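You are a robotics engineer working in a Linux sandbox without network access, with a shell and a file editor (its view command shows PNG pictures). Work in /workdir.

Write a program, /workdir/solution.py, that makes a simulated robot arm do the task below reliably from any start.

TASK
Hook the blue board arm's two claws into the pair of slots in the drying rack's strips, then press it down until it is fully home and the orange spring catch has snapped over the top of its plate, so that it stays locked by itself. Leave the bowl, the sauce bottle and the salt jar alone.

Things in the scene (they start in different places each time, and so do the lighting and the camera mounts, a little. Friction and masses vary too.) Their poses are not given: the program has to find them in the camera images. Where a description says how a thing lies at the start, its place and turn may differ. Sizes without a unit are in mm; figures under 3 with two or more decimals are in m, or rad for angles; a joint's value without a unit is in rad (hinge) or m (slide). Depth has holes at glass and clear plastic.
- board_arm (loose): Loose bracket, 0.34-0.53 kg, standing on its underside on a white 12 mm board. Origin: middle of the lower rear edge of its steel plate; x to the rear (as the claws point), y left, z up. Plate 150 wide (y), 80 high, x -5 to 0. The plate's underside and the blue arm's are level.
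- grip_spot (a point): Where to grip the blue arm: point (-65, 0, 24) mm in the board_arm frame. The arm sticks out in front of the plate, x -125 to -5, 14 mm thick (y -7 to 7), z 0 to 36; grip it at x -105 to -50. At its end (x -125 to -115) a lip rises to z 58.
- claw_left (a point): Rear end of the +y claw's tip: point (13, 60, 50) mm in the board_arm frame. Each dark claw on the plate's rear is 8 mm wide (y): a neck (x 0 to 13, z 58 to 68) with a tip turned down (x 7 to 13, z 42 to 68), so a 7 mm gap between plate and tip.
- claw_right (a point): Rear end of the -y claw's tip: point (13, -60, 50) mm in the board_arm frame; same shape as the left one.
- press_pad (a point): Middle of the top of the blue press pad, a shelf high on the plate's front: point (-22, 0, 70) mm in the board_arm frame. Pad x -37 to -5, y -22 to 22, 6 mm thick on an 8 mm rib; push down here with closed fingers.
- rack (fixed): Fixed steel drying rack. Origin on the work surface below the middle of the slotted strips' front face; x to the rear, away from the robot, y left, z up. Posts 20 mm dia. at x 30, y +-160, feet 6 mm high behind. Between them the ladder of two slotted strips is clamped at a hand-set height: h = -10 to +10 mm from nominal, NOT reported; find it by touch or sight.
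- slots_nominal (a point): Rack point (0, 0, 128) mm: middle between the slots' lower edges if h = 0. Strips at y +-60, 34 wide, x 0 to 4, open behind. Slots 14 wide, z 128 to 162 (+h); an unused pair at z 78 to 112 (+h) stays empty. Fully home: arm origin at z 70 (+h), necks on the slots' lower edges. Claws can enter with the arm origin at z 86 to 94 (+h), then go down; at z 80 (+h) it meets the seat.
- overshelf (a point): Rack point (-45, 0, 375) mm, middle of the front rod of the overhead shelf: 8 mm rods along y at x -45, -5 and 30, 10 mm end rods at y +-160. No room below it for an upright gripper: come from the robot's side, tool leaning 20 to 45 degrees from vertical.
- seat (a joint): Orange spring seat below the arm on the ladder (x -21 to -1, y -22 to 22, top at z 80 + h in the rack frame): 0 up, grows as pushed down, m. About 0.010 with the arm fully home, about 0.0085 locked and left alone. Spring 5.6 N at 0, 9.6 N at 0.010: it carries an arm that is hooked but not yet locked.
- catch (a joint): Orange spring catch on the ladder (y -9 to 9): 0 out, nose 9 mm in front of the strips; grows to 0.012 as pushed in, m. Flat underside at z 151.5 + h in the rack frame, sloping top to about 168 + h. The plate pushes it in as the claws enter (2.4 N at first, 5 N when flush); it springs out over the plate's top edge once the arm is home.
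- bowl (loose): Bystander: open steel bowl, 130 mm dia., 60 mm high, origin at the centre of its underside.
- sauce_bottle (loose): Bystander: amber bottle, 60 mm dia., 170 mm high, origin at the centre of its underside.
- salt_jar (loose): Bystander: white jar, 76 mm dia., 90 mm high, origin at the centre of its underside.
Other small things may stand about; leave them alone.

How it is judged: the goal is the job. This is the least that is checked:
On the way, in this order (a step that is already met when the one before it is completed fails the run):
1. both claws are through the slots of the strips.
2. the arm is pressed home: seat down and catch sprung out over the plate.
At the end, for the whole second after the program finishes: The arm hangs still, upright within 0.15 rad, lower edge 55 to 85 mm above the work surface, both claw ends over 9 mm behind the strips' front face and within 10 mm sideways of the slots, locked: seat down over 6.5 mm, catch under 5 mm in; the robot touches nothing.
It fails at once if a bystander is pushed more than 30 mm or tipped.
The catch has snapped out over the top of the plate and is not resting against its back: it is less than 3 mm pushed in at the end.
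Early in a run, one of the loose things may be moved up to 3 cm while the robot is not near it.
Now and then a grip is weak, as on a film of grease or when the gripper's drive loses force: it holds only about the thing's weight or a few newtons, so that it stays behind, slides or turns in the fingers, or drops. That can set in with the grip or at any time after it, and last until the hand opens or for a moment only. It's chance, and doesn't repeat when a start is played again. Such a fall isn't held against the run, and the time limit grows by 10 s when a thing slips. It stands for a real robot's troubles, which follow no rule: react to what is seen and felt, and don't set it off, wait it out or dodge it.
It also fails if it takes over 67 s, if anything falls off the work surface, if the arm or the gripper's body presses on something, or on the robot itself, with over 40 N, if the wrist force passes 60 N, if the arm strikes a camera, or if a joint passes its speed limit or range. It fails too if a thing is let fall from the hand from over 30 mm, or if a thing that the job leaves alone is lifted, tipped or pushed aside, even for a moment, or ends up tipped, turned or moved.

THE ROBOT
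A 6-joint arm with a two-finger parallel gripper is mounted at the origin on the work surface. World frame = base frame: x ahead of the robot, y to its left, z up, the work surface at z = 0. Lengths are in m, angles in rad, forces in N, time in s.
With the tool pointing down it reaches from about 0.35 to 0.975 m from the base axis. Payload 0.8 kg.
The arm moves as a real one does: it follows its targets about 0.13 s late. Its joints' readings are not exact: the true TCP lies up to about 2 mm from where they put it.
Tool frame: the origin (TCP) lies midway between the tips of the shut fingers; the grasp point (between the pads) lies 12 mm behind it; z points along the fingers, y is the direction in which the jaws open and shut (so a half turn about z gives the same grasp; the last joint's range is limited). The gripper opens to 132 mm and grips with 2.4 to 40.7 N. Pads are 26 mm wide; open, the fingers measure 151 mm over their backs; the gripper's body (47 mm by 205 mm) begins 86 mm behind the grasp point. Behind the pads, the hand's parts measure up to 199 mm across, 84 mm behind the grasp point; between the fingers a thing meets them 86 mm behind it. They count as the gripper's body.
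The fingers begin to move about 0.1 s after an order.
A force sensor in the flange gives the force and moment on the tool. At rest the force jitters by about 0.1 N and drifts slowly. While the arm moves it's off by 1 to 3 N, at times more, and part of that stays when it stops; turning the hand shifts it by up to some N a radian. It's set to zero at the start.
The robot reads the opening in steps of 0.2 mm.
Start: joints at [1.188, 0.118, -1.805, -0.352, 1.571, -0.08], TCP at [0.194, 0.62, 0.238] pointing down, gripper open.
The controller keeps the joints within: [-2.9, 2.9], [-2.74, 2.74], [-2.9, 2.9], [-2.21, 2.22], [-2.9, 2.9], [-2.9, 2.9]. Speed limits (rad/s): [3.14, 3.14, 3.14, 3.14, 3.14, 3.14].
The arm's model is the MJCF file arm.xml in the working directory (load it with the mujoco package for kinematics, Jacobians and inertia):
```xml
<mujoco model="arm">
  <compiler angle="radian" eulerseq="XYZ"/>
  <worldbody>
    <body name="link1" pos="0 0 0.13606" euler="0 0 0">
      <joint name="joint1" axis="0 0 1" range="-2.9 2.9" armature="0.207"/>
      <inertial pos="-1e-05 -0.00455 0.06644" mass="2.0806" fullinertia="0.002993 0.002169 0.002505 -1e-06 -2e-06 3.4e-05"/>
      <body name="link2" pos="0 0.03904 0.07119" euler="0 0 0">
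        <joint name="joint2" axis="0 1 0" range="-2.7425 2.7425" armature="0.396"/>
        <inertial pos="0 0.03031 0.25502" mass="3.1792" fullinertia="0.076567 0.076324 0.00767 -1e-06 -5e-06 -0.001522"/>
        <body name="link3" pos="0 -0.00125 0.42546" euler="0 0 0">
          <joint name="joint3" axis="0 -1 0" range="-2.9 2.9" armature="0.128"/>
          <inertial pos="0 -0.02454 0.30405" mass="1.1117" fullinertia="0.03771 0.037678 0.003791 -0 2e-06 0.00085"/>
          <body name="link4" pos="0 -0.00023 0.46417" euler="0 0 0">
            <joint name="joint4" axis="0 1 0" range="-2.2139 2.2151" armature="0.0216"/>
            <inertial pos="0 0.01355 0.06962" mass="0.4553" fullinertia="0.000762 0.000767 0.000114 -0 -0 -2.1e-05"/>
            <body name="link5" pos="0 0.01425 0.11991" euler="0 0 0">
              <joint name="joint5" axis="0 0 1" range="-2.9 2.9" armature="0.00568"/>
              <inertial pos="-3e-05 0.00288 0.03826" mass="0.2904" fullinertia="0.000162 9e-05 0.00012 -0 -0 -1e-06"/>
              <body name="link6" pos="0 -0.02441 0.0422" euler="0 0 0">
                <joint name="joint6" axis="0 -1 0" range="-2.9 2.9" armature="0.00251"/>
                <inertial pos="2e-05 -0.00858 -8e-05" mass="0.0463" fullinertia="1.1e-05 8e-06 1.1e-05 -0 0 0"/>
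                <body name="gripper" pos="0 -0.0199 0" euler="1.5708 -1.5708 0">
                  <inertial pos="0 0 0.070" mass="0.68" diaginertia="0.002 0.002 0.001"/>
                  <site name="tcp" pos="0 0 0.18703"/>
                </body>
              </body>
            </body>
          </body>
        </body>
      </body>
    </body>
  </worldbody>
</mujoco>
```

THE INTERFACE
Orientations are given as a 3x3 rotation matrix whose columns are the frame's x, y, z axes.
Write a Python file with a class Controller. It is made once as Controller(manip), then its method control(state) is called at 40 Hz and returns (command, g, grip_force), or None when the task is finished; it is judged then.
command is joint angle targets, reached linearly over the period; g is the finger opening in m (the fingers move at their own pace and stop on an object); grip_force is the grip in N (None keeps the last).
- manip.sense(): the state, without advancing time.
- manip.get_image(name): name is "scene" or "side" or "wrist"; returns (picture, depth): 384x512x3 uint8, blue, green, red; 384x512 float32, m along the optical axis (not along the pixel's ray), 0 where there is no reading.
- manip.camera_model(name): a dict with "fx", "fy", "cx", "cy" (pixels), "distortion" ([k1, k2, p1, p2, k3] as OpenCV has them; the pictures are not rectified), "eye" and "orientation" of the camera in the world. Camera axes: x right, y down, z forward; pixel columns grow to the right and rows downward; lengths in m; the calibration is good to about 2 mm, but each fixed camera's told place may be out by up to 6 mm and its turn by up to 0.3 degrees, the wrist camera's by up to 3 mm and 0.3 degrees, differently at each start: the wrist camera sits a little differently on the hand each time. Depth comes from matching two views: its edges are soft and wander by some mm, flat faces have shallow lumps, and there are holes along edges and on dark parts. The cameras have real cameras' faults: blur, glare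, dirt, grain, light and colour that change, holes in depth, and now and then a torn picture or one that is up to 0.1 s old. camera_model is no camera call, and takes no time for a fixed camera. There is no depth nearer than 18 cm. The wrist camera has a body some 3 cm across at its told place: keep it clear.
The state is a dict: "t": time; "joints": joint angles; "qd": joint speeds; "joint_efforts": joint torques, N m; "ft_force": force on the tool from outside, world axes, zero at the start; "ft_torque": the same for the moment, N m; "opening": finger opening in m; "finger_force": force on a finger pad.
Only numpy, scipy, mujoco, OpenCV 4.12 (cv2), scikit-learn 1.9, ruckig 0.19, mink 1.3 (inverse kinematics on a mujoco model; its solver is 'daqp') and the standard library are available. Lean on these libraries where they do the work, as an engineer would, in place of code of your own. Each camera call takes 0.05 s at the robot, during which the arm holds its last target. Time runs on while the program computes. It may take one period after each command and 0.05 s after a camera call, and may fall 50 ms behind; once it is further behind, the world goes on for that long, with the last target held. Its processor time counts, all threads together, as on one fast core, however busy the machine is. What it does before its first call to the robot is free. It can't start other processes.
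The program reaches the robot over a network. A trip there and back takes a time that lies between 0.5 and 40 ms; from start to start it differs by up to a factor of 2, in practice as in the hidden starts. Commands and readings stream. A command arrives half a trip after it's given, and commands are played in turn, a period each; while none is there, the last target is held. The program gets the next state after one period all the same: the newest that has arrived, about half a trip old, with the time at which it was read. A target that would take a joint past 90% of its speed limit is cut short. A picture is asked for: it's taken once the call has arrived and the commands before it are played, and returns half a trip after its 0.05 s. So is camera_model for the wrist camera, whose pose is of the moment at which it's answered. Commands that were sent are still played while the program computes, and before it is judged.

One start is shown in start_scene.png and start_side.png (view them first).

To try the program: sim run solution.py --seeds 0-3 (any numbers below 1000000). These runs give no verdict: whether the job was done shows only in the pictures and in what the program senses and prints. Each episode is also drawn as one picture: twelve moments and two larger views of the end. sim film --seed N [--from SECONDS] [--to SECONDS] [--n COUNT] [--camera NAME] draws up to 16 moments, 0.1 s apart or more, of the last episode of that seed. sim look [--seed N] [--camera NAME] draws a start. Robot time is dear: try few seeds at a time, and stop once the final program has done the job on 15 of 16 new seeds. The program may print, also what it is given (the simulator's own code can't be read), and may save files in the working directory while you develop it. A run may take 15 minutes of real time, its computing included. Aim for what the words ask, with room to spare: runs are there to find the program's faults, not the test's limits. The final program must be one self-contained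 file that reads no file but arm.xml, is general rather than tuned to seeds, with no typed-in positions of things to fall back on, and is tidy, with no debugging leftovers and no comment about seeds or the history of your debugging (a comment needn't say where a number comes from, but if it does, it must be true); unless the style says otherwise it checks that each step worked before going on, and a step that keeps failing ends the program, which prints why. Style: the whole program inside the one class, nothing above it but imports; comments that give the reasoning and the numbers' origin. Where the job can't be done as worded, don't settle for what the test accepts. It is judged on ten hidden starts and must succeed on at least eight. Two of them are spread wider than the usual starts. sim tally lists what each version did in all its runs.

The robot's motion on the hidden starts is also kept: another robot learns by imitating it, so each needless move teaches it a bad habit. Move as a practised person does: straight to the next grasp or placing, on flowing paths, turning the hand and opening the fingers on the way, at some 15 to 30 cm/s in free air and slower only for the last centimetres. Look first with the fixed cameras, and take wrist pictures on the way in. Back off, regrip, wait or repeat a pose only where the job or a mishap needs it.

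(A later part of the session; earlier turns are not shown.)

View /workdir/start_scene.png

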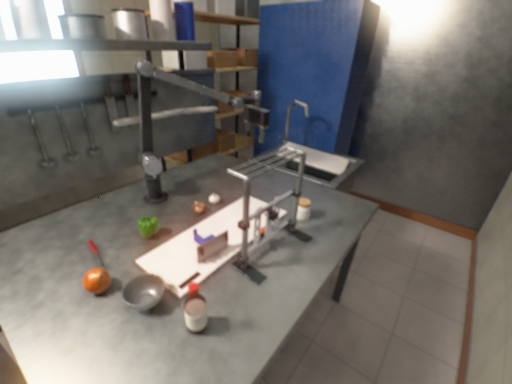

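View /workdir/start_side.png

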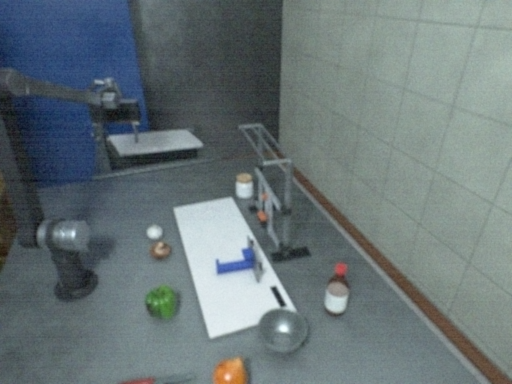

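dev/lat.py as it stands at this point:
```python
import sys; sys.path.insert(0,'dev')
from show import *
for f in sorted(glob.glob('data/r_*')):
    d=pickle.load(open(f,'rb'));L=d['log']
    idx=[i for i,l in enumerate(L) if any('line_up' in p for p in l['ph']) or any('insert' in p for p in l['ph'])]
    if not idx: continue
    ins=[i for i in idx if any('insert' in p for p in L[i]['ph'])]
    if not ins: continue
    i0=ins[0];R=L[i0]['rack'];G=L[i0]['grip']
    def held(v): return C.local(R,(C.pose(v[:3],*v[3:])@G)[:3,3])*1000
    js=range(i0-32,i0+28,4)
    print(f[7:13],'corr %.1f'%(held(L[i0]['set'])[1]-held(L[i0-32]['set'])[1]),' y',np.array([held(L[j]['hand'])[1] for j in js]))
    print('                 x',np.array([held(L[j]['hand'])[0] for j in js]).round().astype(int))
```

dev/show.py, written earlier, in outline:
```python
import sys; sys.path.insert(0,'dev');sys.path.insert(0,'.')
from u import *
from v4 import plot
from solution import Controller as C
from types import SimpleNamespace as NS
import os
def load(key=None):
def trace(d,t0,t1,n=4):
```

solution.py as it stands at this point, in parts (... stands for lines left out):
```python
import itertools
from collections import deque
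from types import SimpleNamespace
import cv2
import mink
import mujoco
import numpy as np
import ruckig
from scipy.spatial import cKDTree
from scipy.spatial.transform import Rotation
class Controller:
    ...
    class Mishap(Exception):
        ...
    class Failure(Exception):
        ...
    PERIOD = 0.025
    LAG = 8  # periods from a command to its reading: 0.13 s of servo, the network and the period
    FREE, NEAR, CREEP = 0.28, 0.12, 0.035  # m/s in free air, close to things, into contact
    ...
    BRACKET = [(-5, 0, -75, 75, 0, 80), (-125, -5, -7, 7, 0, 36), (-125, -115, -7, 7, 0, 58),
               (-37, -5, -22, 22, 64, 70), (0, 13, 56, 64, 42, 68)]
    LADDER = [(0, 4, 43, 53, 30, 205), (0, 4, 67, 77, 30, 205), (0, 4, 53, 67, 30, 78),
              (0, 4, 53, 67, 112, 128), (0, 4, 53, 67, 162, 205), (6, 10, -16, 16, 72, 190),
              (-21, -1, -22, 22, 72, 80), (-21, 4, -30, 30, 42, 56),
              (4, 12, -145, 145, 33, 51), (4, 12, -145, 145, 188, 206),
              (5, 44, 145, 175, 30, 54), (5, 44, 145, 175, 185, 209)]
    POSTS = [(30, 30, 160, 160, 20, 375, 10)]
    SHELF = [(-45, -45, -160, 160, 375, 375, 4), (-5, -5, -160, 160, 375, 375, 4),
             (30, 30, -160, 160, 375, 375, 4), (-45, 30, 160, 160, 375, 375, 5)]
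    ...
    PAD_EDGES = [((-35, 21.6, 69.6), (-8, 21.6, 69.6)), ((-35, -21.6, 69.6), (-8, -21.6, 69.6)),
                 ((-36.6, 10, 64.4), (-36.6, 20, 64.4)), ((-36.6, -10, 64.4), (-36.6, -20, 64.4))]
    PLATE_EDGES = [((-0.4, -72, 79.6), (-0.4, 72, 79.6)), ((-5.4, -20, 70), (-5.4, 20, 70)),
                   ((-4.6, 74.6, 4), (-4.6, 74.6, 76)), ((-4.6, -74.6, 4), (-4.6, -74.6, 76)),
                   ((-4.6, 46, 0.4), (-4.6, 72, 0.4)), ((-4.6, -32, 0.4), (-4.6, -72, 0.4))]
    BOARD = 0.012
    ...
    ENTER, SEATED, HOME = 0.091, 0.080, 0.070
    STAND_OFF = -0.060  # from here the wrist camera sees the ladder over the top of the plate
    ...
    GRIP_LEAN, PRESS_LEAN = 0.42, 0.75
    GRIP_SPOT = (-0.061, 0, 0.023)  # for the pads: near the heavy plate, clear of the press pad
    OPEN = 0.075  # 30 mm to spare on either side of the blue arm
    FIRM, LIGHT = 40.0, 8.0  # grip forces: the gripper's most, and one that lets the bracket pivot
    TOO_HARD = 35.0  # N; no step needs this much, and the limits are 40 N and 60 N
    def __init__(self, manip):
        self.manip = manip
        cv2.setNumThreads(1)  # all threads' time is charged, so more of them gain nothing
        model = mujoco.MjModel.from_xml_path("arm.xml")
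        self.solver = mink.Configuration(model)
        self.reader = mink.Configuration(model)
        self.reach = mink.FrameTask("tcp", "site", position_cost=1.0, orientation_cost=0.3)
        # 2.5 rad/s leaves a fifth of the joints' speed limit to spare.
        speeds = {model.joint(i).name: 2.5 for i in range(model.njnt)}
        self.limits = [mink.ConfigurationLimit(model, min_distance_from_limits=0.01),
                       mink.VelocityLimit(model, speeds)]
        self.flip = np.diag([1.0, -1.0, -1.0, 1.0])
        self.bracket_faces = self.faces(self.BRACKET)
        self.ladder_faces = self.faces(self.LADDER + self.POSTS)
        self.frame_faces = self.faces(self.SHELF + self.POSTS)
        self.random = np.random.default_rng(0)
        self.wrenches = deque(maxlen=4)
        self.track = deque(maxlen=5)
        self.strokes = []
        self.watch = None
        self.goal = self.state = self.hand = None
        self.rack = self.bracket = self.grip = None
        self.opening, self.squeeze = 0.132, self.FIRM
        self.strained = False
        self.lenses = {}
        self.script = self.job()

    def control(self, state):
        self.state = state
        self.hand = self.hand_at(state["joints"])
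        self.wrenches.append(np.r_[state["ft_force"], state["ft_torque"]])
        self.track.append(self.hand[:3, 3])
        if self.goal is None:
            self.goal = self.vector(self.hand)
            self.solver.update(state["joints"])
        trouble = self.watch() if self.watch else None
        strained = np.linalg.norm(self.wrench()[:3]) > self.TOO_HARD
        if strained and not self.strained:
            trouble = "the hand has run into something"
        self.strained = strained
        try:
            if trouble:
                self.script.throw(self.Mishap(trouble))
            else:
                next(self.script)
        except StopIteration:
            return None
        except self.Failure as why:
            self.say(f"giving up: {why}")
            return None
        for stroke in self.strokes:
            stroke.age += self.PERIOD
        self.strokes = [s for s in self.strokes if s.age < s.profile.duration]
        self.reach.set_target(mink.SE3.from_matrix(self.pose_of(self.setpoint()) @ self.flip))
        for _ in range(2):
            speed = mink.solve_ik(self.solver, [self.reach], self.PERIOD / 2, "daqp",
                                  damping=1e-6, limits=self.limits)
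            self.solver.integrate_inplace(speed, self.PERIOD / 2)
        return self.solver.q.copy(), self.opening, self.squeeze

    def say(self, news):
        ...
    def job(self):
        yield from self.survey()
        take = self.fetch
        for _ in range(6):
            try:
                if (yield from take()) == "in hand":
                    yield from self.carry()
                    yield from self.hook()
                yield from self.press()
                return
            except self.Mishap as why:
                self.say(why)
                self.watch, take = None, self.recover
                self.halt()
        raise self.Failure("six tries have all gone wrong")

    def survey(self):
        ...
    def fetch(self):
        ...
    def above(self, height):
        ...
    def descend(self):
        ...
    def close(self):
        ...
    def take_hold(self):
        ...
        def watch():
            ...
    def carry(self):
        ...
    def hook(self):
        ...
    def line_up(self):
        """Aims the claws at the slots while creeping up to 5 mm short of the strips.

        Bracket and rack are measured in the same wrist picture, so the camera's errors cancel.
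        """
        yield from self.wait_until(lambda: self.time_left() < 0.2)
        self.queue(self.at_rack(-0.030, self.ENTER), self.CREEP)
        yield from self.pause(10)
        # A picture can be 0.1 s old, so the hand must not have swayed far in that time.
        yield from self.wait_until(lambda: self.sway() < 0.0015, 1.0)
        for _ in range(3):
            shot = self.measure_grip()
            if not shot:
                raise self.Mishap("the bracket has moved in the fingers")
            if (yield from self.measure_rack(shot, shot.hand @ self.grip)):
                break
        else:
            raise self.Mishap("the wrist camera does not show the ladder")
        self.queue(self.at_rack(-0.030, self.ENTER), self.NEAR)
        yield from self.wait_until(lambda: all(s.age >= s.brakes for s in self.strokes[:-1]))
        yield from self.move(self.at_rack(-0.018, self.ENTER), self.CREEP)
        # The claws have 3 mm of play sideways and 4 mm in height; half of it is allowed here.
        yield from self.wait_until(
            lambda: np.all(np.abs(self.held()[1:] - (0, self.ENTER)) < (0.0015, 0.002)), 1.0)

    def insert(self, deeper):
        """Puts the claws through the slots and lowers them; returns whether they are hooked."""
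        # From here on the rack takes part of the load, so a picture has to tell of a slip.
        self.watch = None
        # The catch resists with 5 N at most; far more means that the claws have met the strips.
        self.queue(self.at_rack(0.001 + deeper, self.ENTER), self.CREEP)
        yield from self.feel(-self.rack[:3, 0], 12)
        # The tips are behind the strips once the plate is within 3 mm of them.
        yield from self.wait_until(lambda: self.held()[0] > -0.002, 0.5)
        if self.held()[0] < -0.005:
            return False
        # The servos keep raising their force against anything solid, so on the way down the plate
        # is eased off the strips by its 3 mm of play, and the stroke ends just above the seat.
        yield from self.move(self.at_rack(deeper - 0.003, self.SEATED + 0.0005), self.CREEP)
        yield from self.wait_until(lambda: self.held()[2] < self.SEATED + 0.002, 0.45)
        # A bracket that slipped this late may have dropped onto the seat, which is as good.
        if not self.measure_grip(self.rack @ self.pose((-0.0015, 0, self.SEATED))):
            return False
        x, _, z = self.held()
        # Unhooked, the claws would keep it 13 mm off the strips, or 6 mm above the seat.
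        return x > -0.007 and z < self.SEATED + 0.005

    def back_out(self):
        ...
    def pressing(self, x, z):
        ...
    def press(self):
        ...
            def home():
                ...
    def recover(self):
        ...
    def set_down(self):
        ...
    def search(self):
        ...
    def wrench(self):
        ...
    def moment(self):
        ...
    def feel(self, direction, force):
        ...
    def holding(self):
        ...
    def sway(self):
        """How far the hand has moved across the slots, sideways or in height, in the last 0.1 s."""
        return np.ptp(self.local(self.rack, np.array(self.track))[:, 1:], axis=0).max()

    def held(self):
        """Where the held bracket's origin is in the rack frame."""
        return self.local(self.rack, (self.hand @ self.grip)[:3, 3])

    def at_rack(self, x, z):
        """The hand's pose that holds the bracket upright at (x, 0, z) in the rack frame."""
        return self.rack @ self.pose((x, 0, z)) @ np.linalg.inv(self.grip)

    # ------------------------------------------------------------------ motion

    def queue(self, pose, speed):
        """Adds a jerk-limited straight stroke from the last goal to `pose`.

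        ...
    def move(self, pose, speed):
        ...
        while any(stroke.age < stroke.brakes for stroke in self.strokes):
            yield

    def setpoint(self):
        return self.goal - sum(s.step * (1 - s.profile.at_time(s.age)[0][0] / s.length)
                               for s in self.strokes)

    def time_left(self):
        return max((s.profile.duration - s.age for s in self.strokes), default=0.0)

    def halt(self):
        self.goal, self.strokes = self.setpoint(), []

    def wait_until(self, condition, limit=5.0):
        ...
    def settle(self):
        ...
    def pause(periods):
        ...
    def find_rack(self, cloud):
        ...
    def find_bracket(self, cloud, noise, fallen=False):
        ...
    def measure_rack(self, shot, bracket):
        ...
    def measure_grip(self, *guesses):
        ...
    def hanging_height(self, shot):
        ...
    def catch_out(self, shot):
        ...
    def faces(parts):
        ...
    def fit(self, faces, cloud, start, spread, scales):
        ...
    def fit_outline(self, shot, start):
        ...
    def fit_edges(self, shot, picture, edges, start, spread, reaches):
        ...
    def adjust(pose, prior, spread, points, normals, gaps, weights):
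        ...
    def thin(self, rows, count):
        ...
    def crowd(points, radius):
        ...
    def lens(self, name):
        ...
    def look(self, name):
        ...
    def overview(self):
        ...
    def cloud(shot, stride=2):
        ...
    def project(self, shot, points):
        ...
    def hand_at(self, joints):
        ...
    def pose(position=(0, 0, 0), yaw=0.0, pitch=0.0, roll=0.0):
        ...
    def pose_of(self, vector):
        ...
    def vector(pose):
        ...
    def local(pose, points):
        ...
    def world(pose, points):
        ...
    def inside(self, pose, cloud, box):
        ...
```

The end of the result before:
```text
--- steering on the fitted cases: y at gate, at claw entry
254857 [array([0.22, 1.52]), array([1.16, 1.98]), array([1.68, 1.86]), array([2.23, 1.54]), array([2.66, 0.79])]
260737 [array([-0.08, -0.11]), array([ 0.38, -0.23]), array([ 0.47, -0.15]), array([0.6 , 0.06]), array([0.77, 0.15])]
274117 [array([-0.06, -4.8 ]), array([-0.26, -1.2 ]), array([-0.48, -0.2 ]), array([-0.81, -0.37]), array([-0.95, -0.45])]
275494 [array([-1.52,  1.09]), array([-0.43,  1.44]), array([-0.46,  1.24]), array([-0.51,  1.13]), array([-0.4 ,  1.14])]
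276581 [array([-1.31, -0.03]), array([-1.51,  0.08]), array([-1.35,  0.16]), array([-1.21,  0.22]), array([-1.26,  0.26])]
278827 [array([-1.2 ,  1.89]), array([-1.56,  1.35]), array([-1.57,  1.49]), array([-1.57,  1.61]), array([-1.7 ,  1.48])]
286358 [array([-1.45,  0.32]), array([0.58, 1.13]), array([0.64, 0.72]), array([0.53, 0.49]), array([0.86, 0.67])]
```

```bash
cd /workdir && cp solution.py dev/solution_v1.py && python - <<'EOF'
s = open('solution.py').read()
def rep(a, b):
    global s
    assert s.count(a) == 1, (s.count(a), a)
    s = s.replace(a, b)
rep('''        self.strokes = []
        self.watch = None
''', '''        self.strokes = []
        self.sent = deque(maxlen=self.LAG + 1)
        self.steering, self.trim = False, np.zeros(3)
        self.watch = None
''')
rep('''        self.reach.set_target(mink.SE3.from_matrix(self.pose_of(self.setpoint()) @ self.flip))
''', '''        self.reach.set_target(mink.SE3.from_matrix(self.steer(self.setpoint()) @ self.flip))
''')
rep('''                self.watch, take = None, self.recover
''', '''                self.watch, self.steering, take = None, False, self.recover
''')
rep('''        self.queue(self.at_rack(-0.030, self.ENTER), self.NEAR)
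        yield from self.wait_until(lambda: all(''', '''        self.steering = True
        self.queue(self.at_rack(-0.030, self.ENTER), self.NEAR)
        yield from self.wait_until(lambda: all(''')
rep('''        yield from self.feel(-self.rack[:3, 0], 12)
''', '''        yield from self.feel(-self.rack[:3, 0], 12)
        self.steering = False
''')
rep('''    def time_left(self):
''', '''    def steer(self, setpoint):
        """The pose to command; while `steering`, it leans against the hand's sideways error.

        The base joint overshoots a small sideways step and then sticks, by up to 4.8 mm in trials.
        In a servo model fitted to those, feeding back half the error keeps it within about 2 mm.
        """
        self.sent.append(setpoint[:3])
        wish = 0
        if self.steering:
            sideways = self.rack[:3, 1]
            wish = 0.5 * sideways * ((self.sent[0] - self.hand[:3, 3]) @ sideways)
        self.trim += (wish - self.trim) / 2  # smoothed, so that it sets in and ends without a jolt
        return self.pose(self.trim) @ self.pose_of(setpoint)

    def time_left(self):
''')
open('solution.py','w').write(s)
EOF
awk 'length>100{print FILENAME":"NR": "length}' solution.py
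python dev/mk.py dev/inj3.py && cp data/r_274117.pkl data/old_274117.pkl && sim run dev/run.py --seeds 109 2>&1 | tail -16; python dev/lat.py | grep -A1 274117; python dev/show.py 274117 6.6 8.4 3 | cut -c1-130
```

```text
seed 109: ran (18.52 s, 0.1 s of it while the program computed)
  peaks (forces smoothed over 0.04 s; joint_speed as a share of its limit): {'wrist_N': 21.97, 'joint_speed': 0.32}
  printed:
    0.38 coarse [ 0.6857 -0.0472 -0.0076 -0.0753 -0.     -0.    ]
    4.46 grip [ 0.0541 -0.0018 -0.0104  0.0003 -0.0031 -0.0024] True
    6.46 grip [ 0.0541 -0.0017 -0.0105  0.0009 -0.0029 -0.0007] True
    6.77 rack [ 0.6846 -0.0532 -0.0065 -0.0662 -0.     -0.    ] True
    8.8 s: the claws are not hooked; backing out.
    10.67 grip [ 0.0541 -0.0018 -0.0083 -0.0028 -0.0484  0.0017] True
    10.97 rack [ 0.6842 -0.0541 -0.0064 -0.0717 -0.     -0.    ] True
    12.97 grip [ 0.0541 -0.0016 -0.0077 -0.002  -0.0566  0.0039] True
    17.18 rack [ 0.6836 -0.0539 -0.0057 -0.0714 -0.     -0.    ] True
    17.2 s: hooked and locked.
    key 274117 end 17.2 mount [ 0.0744 -0.0155  0.1663  1.5703 -3.1411  0.2649]
seed 109 drawn, picture: /workdir/pics/film_44_109.png
1 run
274117 corr -2.9  y [ 6.5  4.9  2.5 -0.5 -2.8 -4.1 -4.8 -4.9 -1.5  1.8  4.3  6.2  5.3  1.4  0.1]
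                 x [-39 -36 -33 -29 -26 -23 -20 -18 -18 -18 -18 -16 -14 -15 -15]
6.67 set [-97.2   1.7 101.6] is [-102.7    4.1  101.7] v 21 F [ 0.2  0.7 -4.9] M [-2 80  3] o13.8 f40 cpu13 ['hook:237']
6.74 set [-94.6   1.7 101.6] is [-101.     3.5  101.1] v 27 F [ 0.3  0.7 -5.3] M [-4 82  0] o13.8 f40 cpu14 ['hook:237']
6.82 set [-91.2   8.3 100.5] is [-97.8   9.7  99.9] v 37 F [-0.1  1.4 -5.9] M [-4 82  2] o13.8 f40 cpu0 ['hook:237']
6.89 set [-88.8   6.6 100.8] is [-94.8   9.  100.2] v 40 F [ 0.3  1.3 -5.5] M [-5 79  1] o13.8 f40 cpu0 ['hook:237']
6.97 set [-86.5   4.  101.3] is [-92.1   8.2 100.5] v 36 F [ 0.1  1.6 -5.3] M [-4 79  3] o13.8 f40 cpu0 ['hook:237']
7.04 set [-84.3   2.1 101.6] is [-89.7   7.  100.6] v 35 F [ 0.   2.1 -6. ] M [-4 81  1] o13.8 f40 cpu0 ['hook:237']
7.12 set [-82.    1.7 101.7] is [-87.4   5.2 100.9] v 43 F [-0.   2.1 -5.7] M [-1 81  5] o13.8 f40 cpu0 ['hook:237']
7.19 set [-79.4   1.7 101.7] is [-85.    2.6 101.4] v 46 F [-0.8  1.4 -5.5] M [-8 81  1] o13.8 f40 cpu0 ['hook:237']
7.27 set [-76.8   1.7 101.7] is [-82.7   0.9 101.6] v 37 F [ 0.   0.7 -5. ] M [-5 80  1] o13.8 f40 cpu1 ['hook:237']
7.34 set [-74.2   1.7 101.7] is [-80.3  -0.8 101.5] v 38 F [-0.5  0.8 -4.9] M [-5 80  0] o13.8 f40 cpu0 ['hook:237']
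7.42 set [-72.4   1.7 101.7] is [-77.8  -1.7 101.5] v 36 F [-0.2  1.2 -5.6] M [-3 82  2] o13.8 f40 cpu0 ['hook:237']
7.49 set [-72.    1.7 101.7] is [-75.2  -2.5 101.5] v 34 F [ 0.1  1.6 -5.6] M [-6 81  0] o13.8 f40 cpu1 ['hook:237']
7.57 set [-72.    1.7 101.7] is [-73.2  -2.6 101.8] v 23 F [ 0.5  1.3 -5.7] M [-5 78  3] o13.8 f40 cpu3 ['hook:237']
7.64 set [-72.    1.7 101.7] is [-72.3  -2.7 101.9] v  6 F [-0.3  0.6 -5.1] M [-9 78  0] o13.8 f40 cpu0 ['hook:237']
7.72 set [-72.    1.7 101.7] is [-72.2  -0.5 101.6] v 37 F [-0.2  1.1 -5.8] M [-5 79 -1] o13.8 f40 cpu0 ['hook:237']
7.79 set [-71.8   1.7 101.7] is [-72.3   2.  101.4] v 26 F [ 0.5  0.5 -5.6] M [-2 82  2] o13.8 f40 cpu0 ['hook:238']
7.87 set [-70.    1.7 101.7] is [-72.2   4.  101.5] v 29 F [ 0.4  0.9 -5.7] M [-4 82 -1] o13.8 f40 cpu0 ['hook:238']
7.94 set [-67.4   1.7 101.7] is [-71.9   5.5 101.4] v 17 F [ 0.   1.1 -5.8] M [-6 84  0] o13.8 f40 cpu0 ['hook:238']
8.02 set [-64.8   1.7 101.7] is [-70.6   6.9 101.2] v 30 F [ 0.1  0.6 -5.6] M [-2 84  2] o13.8 f40 cpu0 ['hook:238']
8.09 set [-62.2   1.7 101.7] is [-68.5   8.  101.3] v 30 F [-0.6  1.3 -6.5] M [  4  88 -10] o13.8 f40 cpu0 ['hook:238']
8.17 set [-59.6   1.7 101.7] is [-68.5   5.6  98.6] v 73 F [-6.5  1.7 -4.8] M [  3 158 -12] o13.8 f40 cpu0 ['hook:238']
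8.24 set [-56.9   1.7 101.7] is [-68.5   3.1  95.8] v 39 F [-9.5  1.6 -4.2] M [  9 222  -2] o13.8 f40 cpu2 ['hook:238']
8.32 set [-54.4   1.7 101.7] is [-68.7   1.9  92.9] v 41 F [-13.1   1.3  -2.7] M [  0 271  -2] o13.8 f40 cpu0 ['hook:238']
8.39 set [-54.4   1.7 101.7] is [-68.3   1.9  91.8] v 21 F [-20.7   1.8   0.9] M [  5 333   3] o13.8 f40 cpu0 ['hook:238']
```

```bash
cd /workdir && cp data/r_274117.pkl data/steer_274117.pkl && cat > dev/sid2.py <<'EOF'
import sys; sys.path.insert(0,'dev')
from show import *
np.set_printoptions(precision=2,suppress=True,linewidth=200)
ims=[]
for f,wins in [('data/old_274117.pkl',[(6.56,7.62),(10.4,11.7)]),('data/steer_274117.pkl',[(6.6,8.06),(10.85,12.2)])]:
    L=pickle.load(open(f,'rb'))['log'];t=np.array([l['t'] for l in L])
    g=lambda k:np.array([l[k][0] for l in L]);c,q,qd,tau=g('cmd'),g('joints'),g('qd'),g('joint_efforts')
    for a,b in wins:
        m=(t>a)&(t<b);T=np.arange(a-1,b,.005);out=[]
        for D in np.arange(0,.2,.01):
          for tf in (0.005,.02,.04,.07,.1):
            r=np.interp(T-D,t,c)
            for i in range(1,len(r)): r[i]=r[i-1]+(r[i]-r[i-1])*.005/tf
            I=np.interp(t[m],T,np.cumsum(r-np.interp(T,t,q))*.005);e=np.interp(t[m],T,r)-q[m]
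            A=np.c_[e,-qd[m],I,np.ones(m.sum())];x=np.linalg.lstsq(A,tau[m],rcond=None)[0]
            out.append((np.std(A@x-tau[m]),D,tf,*x[:3]))
        print(f,a,np.array(sorted(out)[0]),tau[m].std())
        m=(t>a-.6)&(t<b+.1)
        ims.append(plot([(c[m]-c[m][-1])*1000,(q[m]-c[m][-1])*1000,tau[m]*5],t[m]-t[m][0],H=330,W=700))
cv2.imwrite('pics/a.png',np.vstack([np.hstack(ims[:2]),np.hstack(ims[2:])]))
L=pickle.load(open('data/steer_274117.pkl','rb'))['log']
for l in L:
    if 6.7<l['t']<8.2 : print('%.3f'%l['t'],'cmd %.2f q %.2f qd %.1f tau %.2f'%(l['cmd'][0]*1000,l['joints'][0]*1000,l['qd'][0]*1000,l['joint_efforts'][0]),'  err others',(l['cmd']-l['joints'])[1:]*1000)
EOF
python dev/sid2.py
```

```text
data/old_274117.pkl 6.56 [   0.23    0.19    0.07  159.53   -9.72 1579.55] 1.045956283073413
data/old_274117.pkl 10.4 [  0.18   0.01   0.01 316.47  30.62 769.29] 1.184191781120593
data/steer_274117.pkl 6.6 [  0.34   0.04   0.1  192.49   7.76 753.85] 1.4394657968672664
data/steer_274117.pkl 10.85 [  0.14   0.     0.1  457.12  40.19 902.64] 0.5152401213789524
6.717 cmd -167.87 q -164.59 qd -8.6 tau -1.59   err others [11.   14.69  2.8   2.13  3.96]
6.742 cmd -167.71 q -164.89 qd -16.0 tau -1.60   err others [11.11 15.19  2.77  2.04  3.48]
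6.767 cmd -168.33 q -165.28 qd -16.0 tau -1.49   err others [11.13 15.49  2.84  2.09  2.62]
6.792 cmd -168.56 q -165.62 qd -11.2 tau -1.48   err others [11.06 15.62  3.01  2.16  1.92]
6.817 cmd -168.80 q -165.90 qd -13.3 tau -1.45   err others [10.93 15.58  3.31  2.47  1.05]
6.842 cmd -169.30 q -166.18 qd -12.7 tau -1.50   err others [10.66 15.4   3.75  2.84 -0.15]
6.867 cmd -170.22 q -166.51 qd -15.1 tau -1.51   err others [10.25 15.11  4.28  3.   -1.93]
6.892 cmd -171.49 q -166.89 qd -15.4 tau -1.47   err others [ 9.72 14.76  4.8   3.07 -3.97]
6.917 cmd -172.96 q -167.27 qd -15.1 tau -1.54   err others [ 9.16 14.4   5.31  3.34 -6.35]
6.942 cmd -174.47 q -167.69 qd -18.5 tau -1.60   err others [ 8.6  14.13  5.73  3.78 -8.81]
6.967 cmd -175.90 q -168.18 qd -20.6 tau -1.61   err others [  8.12  13.94   6.05   4.25 -11.21]
6.992 cmd -177.14 q -168.75 qd -23.2 tau -1.61   err others [  7.73  13.78   6.2    4.71 -13.17]
7.017 cmd -178.09 q -169.43 qd -30.2 tau -1.61   err others [  7.43  13.59   6.16   5.07 -13.7 ]
7.042 cmd -178.70 q -170.27 qd -39.1 tau -1.59   err others [  7.28  13.41   5.98   5.03 -12.99]
7.067 cmd -179.02 q -171.33 qd -53.1 tau -1.77   err others [  7.29  13.22   5.63   4.21 -11.79]
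7.092 cmd -179.17 q -172.67 qd -56.3 tau -1.66   err others [ 7.51 13.16  5.28  2.76 -9.89]
7.117 cmd -179.16 q -173.99 qd -50.8 tau -1.53   err others [ 7.88 13.19  4.97  2.04 -7.74]
7.142 cmd -179.04 q -175.19 qd -46.9 tau -1.51   err others [ 8.38 13.34  4.68  2.41 -5.7 ]
7.167 cmd -178.85 q -176.32 qd -42.8 tau -1.37   err others [ 8.95 13.58  4.57  3.06 -4.33]
7.192 cmd -178.63 q -177.43 qd -42.8 tau -1.38   err others [ 9.47 13.84  4.51  3.39 -3.15]
7.217 cmd -178.42 q -178.58 qd -48.5 tau -1.40   err others [ 9.9  14.08  4.4   2.79 -2.39]
7.242 cmd -178.18 q -179.76 qd -46.2 tau -1.43   err others [10.23 14.31  4.32  1.49 -1.83]
7.267 cmd -177.85 q -180.82 qd -41.0 tau -1.37   err others [10.48 14.53  4.18  0.32 -0.84]
7.292 cmd -177.38 q -181.66 qd -31.2 tau -1.41   err others [10.65 14.72  4.05 -0.13 -0.  ]
7.317 cmd -176.78 q -182.26 qd -19.7 tau -1.08   err others [10.76 14.88  3.96  0.13  0.57]
7.342 cmd -176.13 q -182.78 qd -16.7 tau -0.64   err others [10.79 14.97  3.85  0.5   1.27]
7.367 cmd -175.54 q -183.30 qd -18.7 tau -0.04   err others [10.66 14.83  3.73  0.28  1.61]
7.392 cmd -175.05 q -183.82 qd -17.6 tau 0.66   err others [10.23 14.31  3.55 -0.47  1.72]
7.417 cmd -174.66 q -184.24 qd -14.0 tau 1.47   err others [ 9.44 13.23  3.25 -1.08  2.12]
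7.442 cmd -174.33 q -184.49 qd -6.5 tau 1.61   err others [ 8.27 11.63  2.85 -1.11  2.42]
7.467 cmd -174.03 q -184.61 qd -0.8 tau 1.57   err others [ 6.9   9.72  2.39 -0.74  2.57]
7.492 cmd -173.79 q -184.68 qd -2.4 tau 1.60   err others [ 5.48  7.7   1.9  -0.57  2.79]
7.517 cmd -173.62 q -184.79 qd -5.0 tau 1.61   err others [ 4.16  5.79  1.48 -0.94  2.76]
7.542 cmd -173.54 q -184.89 qd 1.1 tau 1.57   err others [ 3.04  4.14  1.13 -1.57  2.29]
7.567 cmd -173.48 q -184.89 qd 2.7 tau 1.62   err others [ 2.16  2.81  0.91 -1.77  2.08]
7.592 cmd -173.43 q -184.77 qd 4.3 tau 1.64   err others [ 1.49  1.8   0.74 -1.45  1.65]
7.617 cmd -173.39 q -184.55 qd 13.8 tau 1.90   err others [ 1.03  1.11  0.62 -0.9   1.22]
7.642 cmd -173.39 q -183.92 qd 37.4 tau 2.11   err others [0.67 0.63 0.49 0.5  0.55]
7.667 cmd -173.55 q -182.89 qd 45.2 tau 1.83   err others [ 0.44  0.35  0.26  1.81 -1.9 ]
7.692 cmd -174.04 q -181.92 qd 34.8 tau 1.78   err others [ 0.29  0.31  0.16  0.93 -5.98]
7.717 cmd -174.73 q -180.98 qd 36.7 tau 1.74   err others [ 0.17  0.33  0.13 -0.37 -3.72]
7.742 cmd -175.56 q -179.87 qd 49.2 tau 1.49   err others [ 0.09  0.39 -0.01 -1.47 -1.59]
7.767 cmd -176.39 q -178.66 qd 50.0 tau 1.43   err others [ 0.14  0.63  0.03 -1.71 -0.07]
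7.792 cmd -177.08 q -177.33 qd 55.7 tau 1.39   err others [ 0.47  1.16  0.22 -0.74  1.6 ]
7.817 cmd -177.64 q -176.00 qd 49.1 tau 1.39   err others [1.16 2.1  0.49 0.59 2.79]
7.842 cmd -178.13 q -174.88 qd 40.3 tau 1.40   err others [2.24 3.56 1.02 0.97 2.49]
7.867 cmd -178.64 q -173.97 qd 30.0 tau 1.32   err others [3.58 5.4  1.66 0.37 1.76]
7.892 cmd -179.11 q -173.14 qd 33.2 tau 0.79   err others [ 5.04  7.44  2.38 -0.18  1.67]
7.917 cmd -179.50 q -172.23 qd 34.4 tau 0.24   err others [6.41 9.4  2.91 0.11 1.53]
7.942 cmd -179.78 q -171.24 qd 37.9 tau -0.33   err others [ 7.58 11.01  2.99  1.09  1.16]
7.967 cmd -180.01 q -170.32 qd 29.7 tau -0.94   err others [ 8.49 12.37  3.17  1.87  0.86]
7.992 cmd -180.24 q -169.60 qd 26.0 tau -1.58   err others [ 9.21 13.46  3.45  1.72  0.69]
8.017 cmd -180.50 q -169.02 qd 25.0 tau -1.63   err others [ 9.73 14.23  3.63  0.97  0.56]
8.042 cmd -180.72 q -168.44 qd 24.1 tau -1.64   err others [10.07 14.67  3.82  0.53  0.45]
8.067 cmd -180.87 q -167.78 qd 24.6 tau -1.63   err others [10.35 14.93  3.84  0.74 -0.62]
8.092 cmd -181.06 q -167.46 qd -8.4 tau -2.70   err others [ 10.68  15.6    4.05  -0.46 -15.08]
8.117 cmd -181.01 q -168.15 qd -42.3 tau -2.40   err others [ 11.12  16.78   3.3   -2.   -15.61]
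8.142 cmd -180.46 q -169.09 qd -28.9 tau -2.10   err others [ 11.23  18.78   3.47  -0.68 -12.76]
8.167 cmd -179.46 q -170.01 qd -49.0 tau -1.98   err others [ 10.86  19.82   1.5    2.3  -10.16]
8.192 cmd -178.31 q -171.41 qd -55.6 tau -1.39   err others [10.74 21.19  0.06  3.33 -6.98]
```

```bash
cd /workdir && cp dev/solution_v1.py solution.py && cp data/old_274117.pkl data/r_274117.pkl && which gcc cc; python -c "import numba" 2>&1; cat > dev/sid3.py <<'EOF'
import sys; sys.path.insert(0,'dev')
from show import *
np.set_printoptions(precision=3,suppress=True,linewidth=200)
DT=.002
def simulate(cmd,P,q0,v0,side):
    # cmd(i): delayed command per candidate; P rows: kp kd ki Fc b fl I0 gap0 Il bv
    kp,kd,ki,Fc,b,fl,I,gap,Il,tf=[x.copy() for x in P];q=q0+0*kp;v=v0+0*kp;m=q+gap*b;vm=v.copy();Q=[];TAU=[];r=cmd[0]+0*kp
    for c in cmd:
        r+=(c-r)*DT/tf
        e=r-(q if side else m);I+=ki*e*DT;u=kp*e+I
        d=m-q;con=4000*(d-np.clip(d,-b,b));con=con+(con!=0)*25*(vm-v)
        f=.25*vm/DT+u-con;vm=np.sign(f)*np.maximum(abs(f)-Fc,0)/(.25/DT+kd)
        f=Il*v/DT+con;v=np.sign(f)*np.maximum(abs(f)-fl,0)/(Il/DT)
        m+=vm*DT;q=q+v*DT;Q.append(q);TAU.append(u-kd*vm)
    return np.array(Q),np.array(TAU)
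if __name__=='__main__':
  W=[]
  for f,wins in [('data/old_274117.pkl',[(6.6,7.62),(10.4,11.7)]),('data/steer_274117.pkl',[(6.64,8.06),(10.85,12.2)])]:
    L=pickle.load(open(f,'rb'))['log'];t=np.array([l['t'] for l in L])
    g=lambda k:np.array([l[k][0] for l in L])
    for a,b in wins: W.append(NS(t=t,c=g('cmd'),q=g('joints'),qd=g('qd'),tau=g('joint_efforts'),T=np.arange(a,b,DT)))
  from scipy.optimize import differential_evolution as de
  for side in (1,0):
    def cost(X,show=False):
        X=X.reshape(len(X),-1);tot=0;ims=[]
        for j,w in enumerate(W):
            cmd=np.interp(w.T[:,None]-X[8],w.t,w.c)
            P=[*X[:6],X[9+2*j],X[10+2*j],X[6],X[7]]
            Q,TA=simulate(cmd,P,np.interp(w.T[0],w.t,w.q),np.interp(w.T[0],w.t,w.qd),side)
            q=np.interp(w.T,w.t,w.q)[:,None];ta=np.interp(w.T,w.t,w.tau)[:,None]
            tot=tot+np.mean(((Q-q)*1000)**2+(TA-ta)**2,axis=0)/4
            if show: ims.append(plot([(cmd[:,0]-q[0])*1000,(q[:,0]-q[0])*1000,(Q[:,0]-q[0])*1000,ta[:,0]*3,TA[:,0]*3],w.T-w.T[0],H=330,W=700))
        if show: cv2.imwrite('pics/s%d.png'%side,np.vstack([np.hstack(ims[:2]),np.hstack(ims[2:])]))
        return tot
    r=de(cost,[(100,900),(5,90),(200,4000),(1.2,1.7),(0,.005),(0,.3),(.5,1.5),(.003,.1),(0,.13)]+[(-3,3),(-1,1)]*4,vectorized=True,updating='deferred',popsize=20,maxiter=250,seed=0,polish=False,mutation=(.4,.8),recombination=.9)
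    print(side,r.fun**.5,r.x*np.r_[1,1,1,1,1000,np.ones(12)]);cost(r.x,True)
EOF
time python dev/sid3.py
```

```text
Traceback (most recent call last):
  File "<string>", line 1, in <module>
    import numba
ModuleNotFoundError: No module named 'numba'
1 0.5395851698264075 [ 498.175   72.119 1326.795    1.431    4.772    0.08     0.809    0.095    0.049   -0.898   -0.941   -1.059    0.889   -1.901    0.811   -0.547    0.998]
0 0.8227161580062103 [ 248.491   89.924 2704.725    1.246    2.708    0.137    1.273    0.054    0.001   -2.965   -0.636    0.868    0.741   -1.408    0.908    1.059    0.996]
which: no gcc in (/usr/local/sbin:/usr/local/bin:/usr/sbin:/usr/bin:/sbin:/bin)
which: no cc in (/usr/local/sbin:/usr/local/bin:/usr/sbin:/usr/bin:/sbin:/bin)

real	0m24.308s
user	0m24.594s
sys	0m0.212s
```

View /workdir/pics/s1.png

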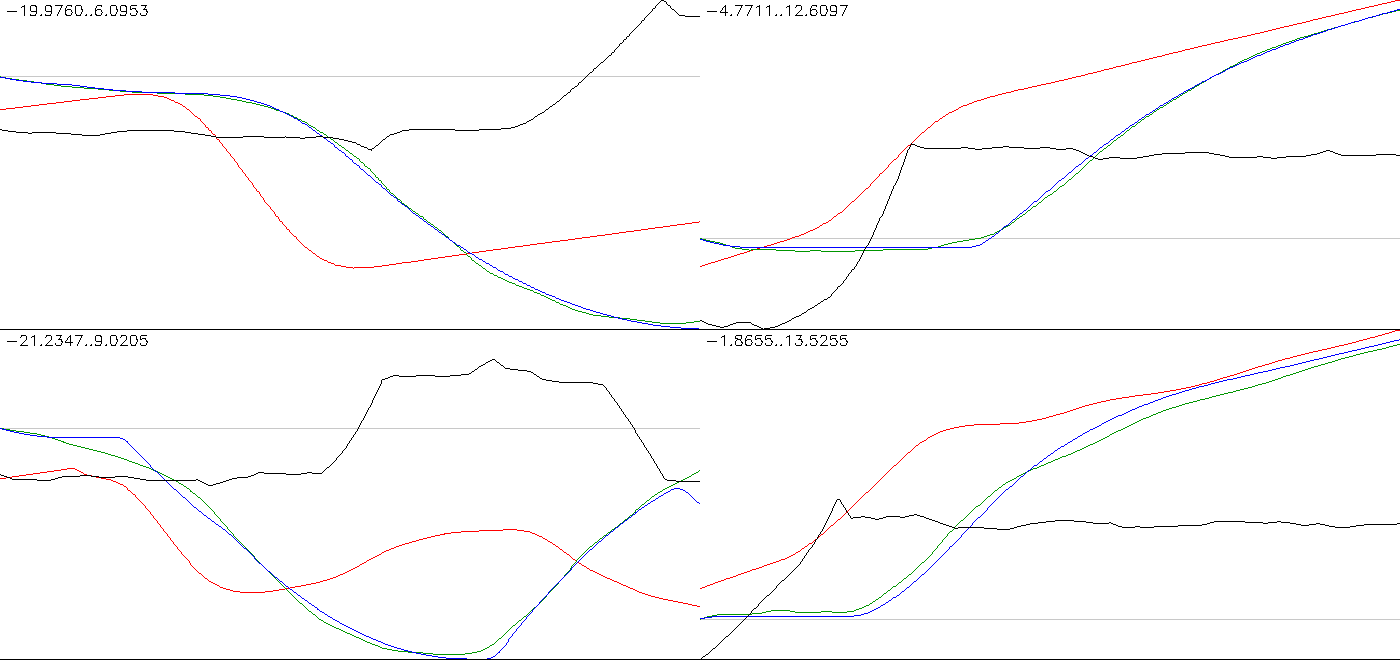

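```bash
cd /workdir && cat > dev/mc2.py <<'EOF'
import sys; sys.path.insert(0,'dev')
from sid3 import *
np.set_printoptions(precision=2)
r=np.random.default_rng(0);N=4000;rad=.6
corr=r.normal(0,.004,N).clip(-.01,.01);slope=r.normal(0,.005,N);U=lambda a,b:r.uniform(a,b,N)
Fc=U(1,1.7);sg=r.choice([-1,1],N);D=U(.02,.07)
P=[498*U(.85,1.15),72*U(.85,1.15),1327*U(.85,1.15),Fc,U(.002,.005),U(.04,.12),Fc*sg*U(.5,1),sg*U(0,1),U(.7,1.1),U(.07,.1)]
q0=r.normal(0,.001,N)/rad
def ss(t): t=np.clip(t,0,1);return t*t*(3-2*t)
def ramp(t,T): return np.clip((t-.05)/T,0,1)
T=np.arange(-.3,1.7,DT)[:,None]
def run(shape):
    cmd=(corr*shape(T-D)+slope*(T-D))/rad
    Q,_=simulate(cmd,P,q0-slope*.5/rad,0,1)
    out=[]
    for e in (.8,.92,1.1,1.3):
        y=abs(Q[int((e+.3)/DT)]*rad-corr-slope*(e-.2))*1000
        out.append('%.1f %.1f %4.1f%%'%(np.median(y),np.percentile(y,95),100*(y>3).mean()))
    return ' | '.join(out)
print('entry at 0.8 | 0.92 | 1.1 | 1.3 s: median, p95, share over 3 mm')
print('now      ',run(lambda t:ss(t/.38)))
for d in (.5,.6,.7,.85,1.): print('ramp',d,run(lambda t:ramp(t,d)))
for f in (.85,.7,.6): print('part',f,run(lambda t:f*ss(t/.38)+(1-f)*ss((t-.53)/.6)))
for f in (.7,.5): print('fast+ramp',f,run(lambda t:f*ss(t/.3)+(1-f)*ramp(t,.9)))
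EOF
python dev/mc2.py
```

```text
entry at 0.8 | 0.92 | 1.1 | 1.3 s: median, p95, share over 3 mm
now       0.9 3.3  7.2% | 0.8 3.2  6.6% | 0.7 2.8  3.6% | 0.6 2.4  2.0%
ramp 0.5 0.7 2.9  4.6% | 0.8 2.9  4.6% | 0.7 2.9  4.7% | 0.7 2.6  2.3%
ramp 0.6 0.7 3.3  6.8% | 0.7 2.7  3.6% | 0.7 2.8  4.0% | 0.7 2.6  2.9%
ramp 0.7 0.8 3.8 10.0% | 0.6 2.8  3.9% | 0.7 2.6  3.4% | 0.7 2.6  2.9%
ramp 0.85 1.2 4.3 14.3% | 0.8 3.3  7.1% | 0.6 2.5  2.4% | 0.6 2.5  2.7%
ramp 1.0 1.5 4.6 18.3% | 1.1 3.9 10.3% | 0.6 2.7  3.5% | 0.6 2.3  2.0%
part 0.85 0.7 2.8  3.5% | 0.6 2.6  2.7% | 0.5 2.3  1.5% | 0.5 2.2  1.5%
part 0.7 0.8 3.1  5.7% | 0.7 2.6  2.5% | 0.5 2.2  1.2% | 0.5 2.1  1.1%
part 0.6 1.0 3.6  8.6% | 0.8 3.0  4.8% | 0.6 2.4  1.4% | 0.5 2.1  1.2%
fast+ramp 0.7 0.6 2.7  2.9% | 0.6 2.5  2.5% | 0.6 2.3  1.9% | 0.6 2.3  1.8%
fast+ramp 0.5 0.7 2.9  4.1% | 0.6 2.5  2.1% | 0.5 2.2  1.8% | 0.6 2.3  1.8%
```

```bash
cd /workdir && cat > dev/mc3.py <<'EOF'
import numpy as np
r=np.random.default_rng(0);N=6000;rad=.6;DT=.002;A=np.arange(N)
corr=r.normal(0,.004,N).clip(-.01,.01);slope=r.normal(0,.005,N);U=lambda a,b:r.uniform(a,b,N)
Fc=U(1,1.7);sg=r.choice([-1,1],N);D=(U(.02,.07)/DT).astype(int)
P=[498*U(.85,1.15),72*U(.85,1.15),1327*U(.85,1.15),Fc,U(.002,.005),U(.04,.12),Fc*sg*U(.5,1),sg*U(0,1),U(.7,1.1),U(.07,.1)]
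q0=r.normal(0,.001,N)/rad
def ss(t): t=np.clip(t,0,1);return t*t*(3-2*t)
def run(f=1,tol=.0015,ahead=0,Tc=.38):
    kp,kd,ki,Fc,b,fl,I,gap,Il,tf=[x.copy() for x in P];q=q0-slope*.5/rad;v=0*q;m=q+gap*b;vm=0*q;rr=-slope*.35/rad
    n=int(2.5/DT);Cs=np.zeros((n,N));X=np.zeros((n,N));Y=np.zeros((n,N));go=np.full(N,np.inf);x=np.full(N,-.3);res=np.full(N,np.nan)
    for i in range(n):
        t=i*DT-.3
        x+=DT*(1-ss((t-.53)/.19)+ss((t-go)/.19));X[i]=x   # creep progress in s; 0.625 is 5 mm short
        Cs[i]=(corr*(f*ss(t/Tc)+(1-f)*np.clip((x-.625)/.54,0,1))+slope*x)/rad
        rr+=(Cs[np.maximum(i-D,0),A]-rr)*DT/tf;e=rr-q;I+=ki*e*DT;u=kp*e+I
        d=m-q;con=4000*(d-np.clip(d,-b,b));con=con+(con!=0)*25*(vm-v)
        w=.25*vm/DT+u-con;vm=np.sign(w)*np.maximum(abs(w)-Fc,0)/(.25/DT+kd)
        w=Il*v/DT+con;v=np.sign(w)*np.maximum(abs(w)-fl,0)/(Il/DT);m+=vm*DT;q=q+v*DT
        xa=X[max(i-85,0)];y=Y[i]=q*rad-corr-slope*xa
        if t>=.53:
            short=(1-f)*corr;yp=y+ahead*(y-Y[i-50])
            ok=(abs(yp+short/2)<tol+abs(short)/2)|(t>1.53);go=np.where(np.isinf(go)&ok,t,go)
        res=np.where(np.isnan(res)&(xa>.625+.143),y,res)
    y=abs(res)*1000;w=go-.53
    return 'median %.1f p95 %.1f  >2.5: %.1f%% >3: %.1f%%  waits>0.15s %.0f%% mean wait %.2f'%(np.median(y),np.percentile(y,95),100*(y>2.5).mean(),100*(y>3).mean(),100*(w>.15).mean(),w.mean())
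for a in [{},dict(tol=1),dict(f=.75),dict(f=.67),dict(f=.6),dict(f=.75,tol=1),dict(f=.75,tol=.003),dict(ahead=2),dict(f=.75,ahead=1),dict(f=.75,ahead=2),dict(f=.75,ahead=2,tol=.0025),dict(f=.67,ahead=2,tol=.0025),dict(f=.67,ahead=2,tol=.002),dict(f=.67,ahead=3,tol=.003)]: print('%-45s'%a,run(**a))
EOF
python dev/mc3.py
```

```text
{}                                            median 0.8 p95 3.2  >2.5: 11.4% >3: 6.5%  waits>0.15s 14% mean wait 0.06
{'tol': 1}                                    median 0.8 p95 3.2  >2.5: 10.5% >3: 6.2%  waits>0.15s 0% mean wait 0.00
{'f': 0.75}                                   median 0.5 p95 2.2  >2.5: 3.0% >3: 1.3%  waits>0.15s 13% mean wait 0.05
{'f': 0.67}                                   median 0.6 p95 2.2  >2.5: 3.3% >3: 1.1%  waits>0.15s 12% mean wait 0.05
{'f': 0.6}                                    median 0.8 p95 2.5  >2.5: 5.0% >3: 1.9%  waits>0.15s 12% mean wait 0.05
{'f': 0.75, 'tol': 1}                         median 0.5 p95 2.3  >2.5: 3.8% >3: 1.5%  waits>0.15s 0% mean wait 0.00
{'f': 0.75, 'tol': 0.003}                     median 0.5 p95 2.4  >2.5: 4.0% >3: 1.6%  waits>0.15s 2% mean wait 0.01
{'ahead': 2}                                  median 0.6 p95 3.0  >2.5: 7.5% >3: 4.8%  waits>0.15s 39% mean wait 0.18
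{'f': 0.75, 'ahead': 1}                       median 0.5 p95 2.2  >2.5: 3.4% >3: 1.3%  waits>0.15s 12% mean wait 0.05
{'f': 0.75, 'ahead': 2}                       median 0.5 p95 2.3  >2.5: 3.8% >3: 1.8%  waits>0.15s 20% mean wait 0.08
{'f': 0.75, 'ahead': 2, 'tol': 0.0025}        median 0.5 p95 2.4  >2.5: 4.2% >3: 1.7%  waits>0.15s 9% mean wait 0.03
{'f': 0.67, 'ahead': 2, 'tol': 0.0025}        median 0.6 p95 2.5  >2.5: 5.2% >3: 2.4%  waits>0.15s 8% mean wait 0.03
{'f': 0.67, 'ahead': 2, 'tol': 0.002}         median 0.6 p95 2.5  >2.5: 4.9% >3: 2.0%  waits>0.15s 12% mean wait 0.04
{'f': 0.67, 'ahead': 3, 'tol': 0.003}         median 0.6 p95 2.6  >2.5: 5.5% >3: 2.6%  waits>0.15s 10% mean wait 0.03
```

```bash
cd /workdir && python - <<'EOF'
s = open('solution.py').read()
def rep(a, b):
    global s
    assert s.count(a) == 1, (s.count(a), a)
    s = s.replace(a, b)
rep('''        self.queue(self.at_rack(-0.030, self.ENTER), self.NEAR)
        yield from self.wait_until(lambda: all(s.age >= s.brakes for s in self.strokes[:-1]))
        yield from self.move(self.at_rack(-0.018, self.ENTER), self.CREEP)
        # The claws have 3 mm of play sideways and 4 mm in height; half of it is allowed here.
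        yield from self.wait_until(
            lambda: np.all(np.abs(self.held()[1:] - (0, self.ENTER)) < (0.0015, 0.002)), 1.0)
''', '''        # The base joint coasts on through its backlash after a sideways step, so a quarter of the
        # step is left to the inserting stroke; that share did well in a model fitted to its logs.
        rest = self.local(self.rack, (self.pose_of(self.goal) @ self.grip)[:3, 3])[1] / 4
        self.queue(self.at_rack(-0.030, self.ENTER, rest), self.NEAR)
        yield from self.wait_until(lambda: all(s.age >= s.brakes for s in self.strokes[:-1]))
        yield from self.move(self.at_rack(-0.018, self.ENTER, rest), self.CREEP)
        # The claws have 3 mm of play sideways and 4 mm in height; a hand further off is waited for.
        yield from self.wait_until(
            lambda: np.all(np.abs(self.held()[1:] - (rest, self.ENTER)) < (0.0025, 0.002)), 1.0)
''')
rep('''    def at_rack(self, x, z):
        """The hand's pose that holds the bracket upright at (x, 0, z) in the rack frame."""
        return self.rack @ self.pose((x, 0, z)) @ np.linalg.inv(self.grip)
''', '''    def at_rack(self, x, z, y=0.0):
        """The hand's pose that holds the bracket upright at (x, y, z) in the rack frame."""
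        return self.rack @ self.pose((x, y, z)) @ np.linalg.inv(self.grip)
''')
rep("a hand further off is waited for.", "the hand must be well within it.")
open('solution.py','w').write(s)
EOF
awk 'length>100{print FILENAME":"NR": "length}' solution.py
python dev/mk.py dev/inj3.py && sim run dev/run.py --seeds 109 2>&1 | tail -16; python dev/lat.py | grep -A1 274117; python dev/show.py 274117 6.6 8.4 3 | cut -c1-130
```

```text
seed 109: ran (14.34 s, 0.14 s of it while the program computed)
  peaks (forces smoothed over 0.04 s; joint_speed as a share of its limit): {'wrist_N': 15.48, 'joint_speed': 0.34}
  printed:
    0.42 coarse [ 0.6854 -0.0472 -0.0069 -0.0726 -0.      0.    ]
    4.47 grip [ 0.0552 -0.0018 -0.0095 -0.0004 -0.0043 -0.0019] True
    6.55 grip [ 0.0552 -0.0018 -0.0097 -0.0007 -0.005  -0.0004] True
    6.86 rack [ 0.6841 -0.0554 -0.0065 -0.0836 -0.     -0.    ] True
    8.78 grip [ 0.0552 -0.0017 -0.0093  0.0029 -0.0107 -0.0012] True
    12.99 rack [ 0.6835 -0.0538 -0.0054 -0.0725 -0.     -0.    ] True
    13.0 s: hooked and locked.
    key 274117 end 13.0167 mount [ 0.0744 -0.0155  0.1663  1.5703 -3.1411  0.2649]
seed 109 drawn, picture: /workdir/pics/film_45_109.png
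1 run
274117 corr -5.8  y [ 9.7 10.6  9.9  8.5  8.1  7.7  6.2  3.4  1.4  0.1 -0.  -0.4 -0.9 -1.  -0.6]
                 x [-54 -47 -45 -43 -39 -35 -32 -29 -26 -23 -19 -16 -13  -9  -8]
6.71 set [-97.4   1.8 100.8] is [-101.8    4.   101.1] v 23 F [ 0.5  1.  -5.5] M [-4 79  3] o13.8 f40 cpu12 ['hook:235']
6.78 set [-94.8   1.8 100.8] is [-100.5    3.3  100.7] v 23 F [ 0.3  0.9 -5.5] M [-5 83  1] o13.8 f40 cpu15 ['hook:235']
6.86 set [-91.6   8.9 100.3] is [-98.1   9.6  99.7] v 30 F [ 0.2  1.  -5.4] M [-7 85 -1] o13.8 f40 cpu0 ['hook:235']
6.93 set [-89.1   8.3 100.4] is [-95.4   9.3  99.9] v 39 F [ 0.1  1.  -5.6] M [-6 82  1] o13.8 f40 cpu0 ['hook:235']
7.01 set [-86.7   6.4 100.6] is [-92.4   9.2 100.3] v 38 F [ 0.4  1.5 -5.6] M [-5 80  1] o13.8 f40 cpu2 ['hook:235']
7.08 set [-84.6   4.4 100.9] is [-89.9   8.5 100.4] v 34 F [ 0.3  1.2 -5.3] M [-4 81 -1] o13.8 f40 cpu1 ['hook:235']
7.16 set [-82.3   3.7 101. ] is [-87.6   7.5 100.4] v 34 F [-0.2  1.7 -6. ] M [-4 82  4] o13.8 f40 cpu1 ['hook:235']
7.23 set [-79.7   3.7 101. ] is [-85.4   5.8 100.7] v 40 F [-0.3  0.6 -5.7] M [-4 81  2] o13.8 f40 cpu0 ['hook:235']
7.31 set [-77.1   3.7 101. ] is [-83.    3.8 100.8] v 38 F [-0.5  0.6 -5.4] M [-7 82  0] o13.8 f40 cpu0 ['hook:235']
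7.38 set [-74.5   3.7 101. ] is [-80.5   2.9 100.9] v 36 F [ 0.1  1.1 -5. ] M [-2 81  4] o13.8 f40 cpu0 ['hook:236']
7.46 set [-72.    3.6 101. ] is [-77.9   2.1 100.9] v 35 F [ 0.   1.7 -5.4] M [-6 80  1] o13.8 f40 cpu0 ['hook:236']
7.53 set [-69.4   3.3 101. ] is [-75.3   2.  100.9] v 34 F [ 0.3  1.5 -5.7] M [-4 81 -1] o13.8 f40 cpu1 ['hook:236']
7.61 set [-66.8   3.  101. ] is [-72.8   1.9 100.9] v 33 F [-0.3  1.8 -5.4] M [-4 81  4] o13.8 f40 cpu0 ['hook:236']
7.68 set [-64.2   2.8 101. ] is [-70.3   1.4 100.8] v 34 F [ 0.1  1.3 -5.4] M [-3 81  2] o13.8 f40 cpu0 ['hook:236']
7.76 set [-61.6   2.5 101. ] is [-67.7   1.  100.8] v 34 F [ 0.1  0.5 -5.2] M [-3 79  1] o13.8 f40 cpu1 ['hook:236']
7.83 set [-59.    2.2 101. ] is [-65.1   1.  100.8] v 33 F [-2.   0.6 -4.5] M [ -2 104   1] o13.8 f40 cpu0 ['hook:236']
7.91 set [-56.4   2.  101. ] is [-63.9   0.4  99.6] v 29 F [-2.8  0.8 -5.4] M [-12 117   6] o13.8 f40 cpu1 ['hook:236']
7.98 set [-54.5   1.8 101. ] is [-62.1   0.8  98.4] v 28 F [-3.3  0.4 -5.3] M [ -5 126   6] o13.8 f40 cpu0 ['hook:236']
8.06 set [-54.2   1.7 101. ] is [-59.6   1.   98.4] v 33 F [-4.2  0.2 -5.8] M [ -4 134   5] o13.8 f40 cpu2 ['hook:236']
8.13 set [-54.2   1.7 101. ] is [-57.7   1.1  98.4] v 20 F [-4.7  0.6 -6.1] M [ -6 142   5] o13.8 f40 cpu1 ['hook:236']
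8.21 set [-54.2   1.7 100.9] is [-57.    1.   98.4] v  4 F [-6.2  0.6 -5.1] M [ -9 158  12] o13.8 f40 cpu0 ['hook:236']
8.28 set [-54.6   1.7  99.8] is [-56.8   0.9  98.3] v  1 F [-6.7  0.5 -5.1] M [-10 164  14] o13.8 f40 cpu0 ['hook:236']
8.36 set [-55.5   1.7  97.5] is [-56.8   0.9  98.3] v  1 F [-6.9  0.3 -4.6] M [ -9 163  15] o13.8 f40 cpu1 ['hook:236']
```

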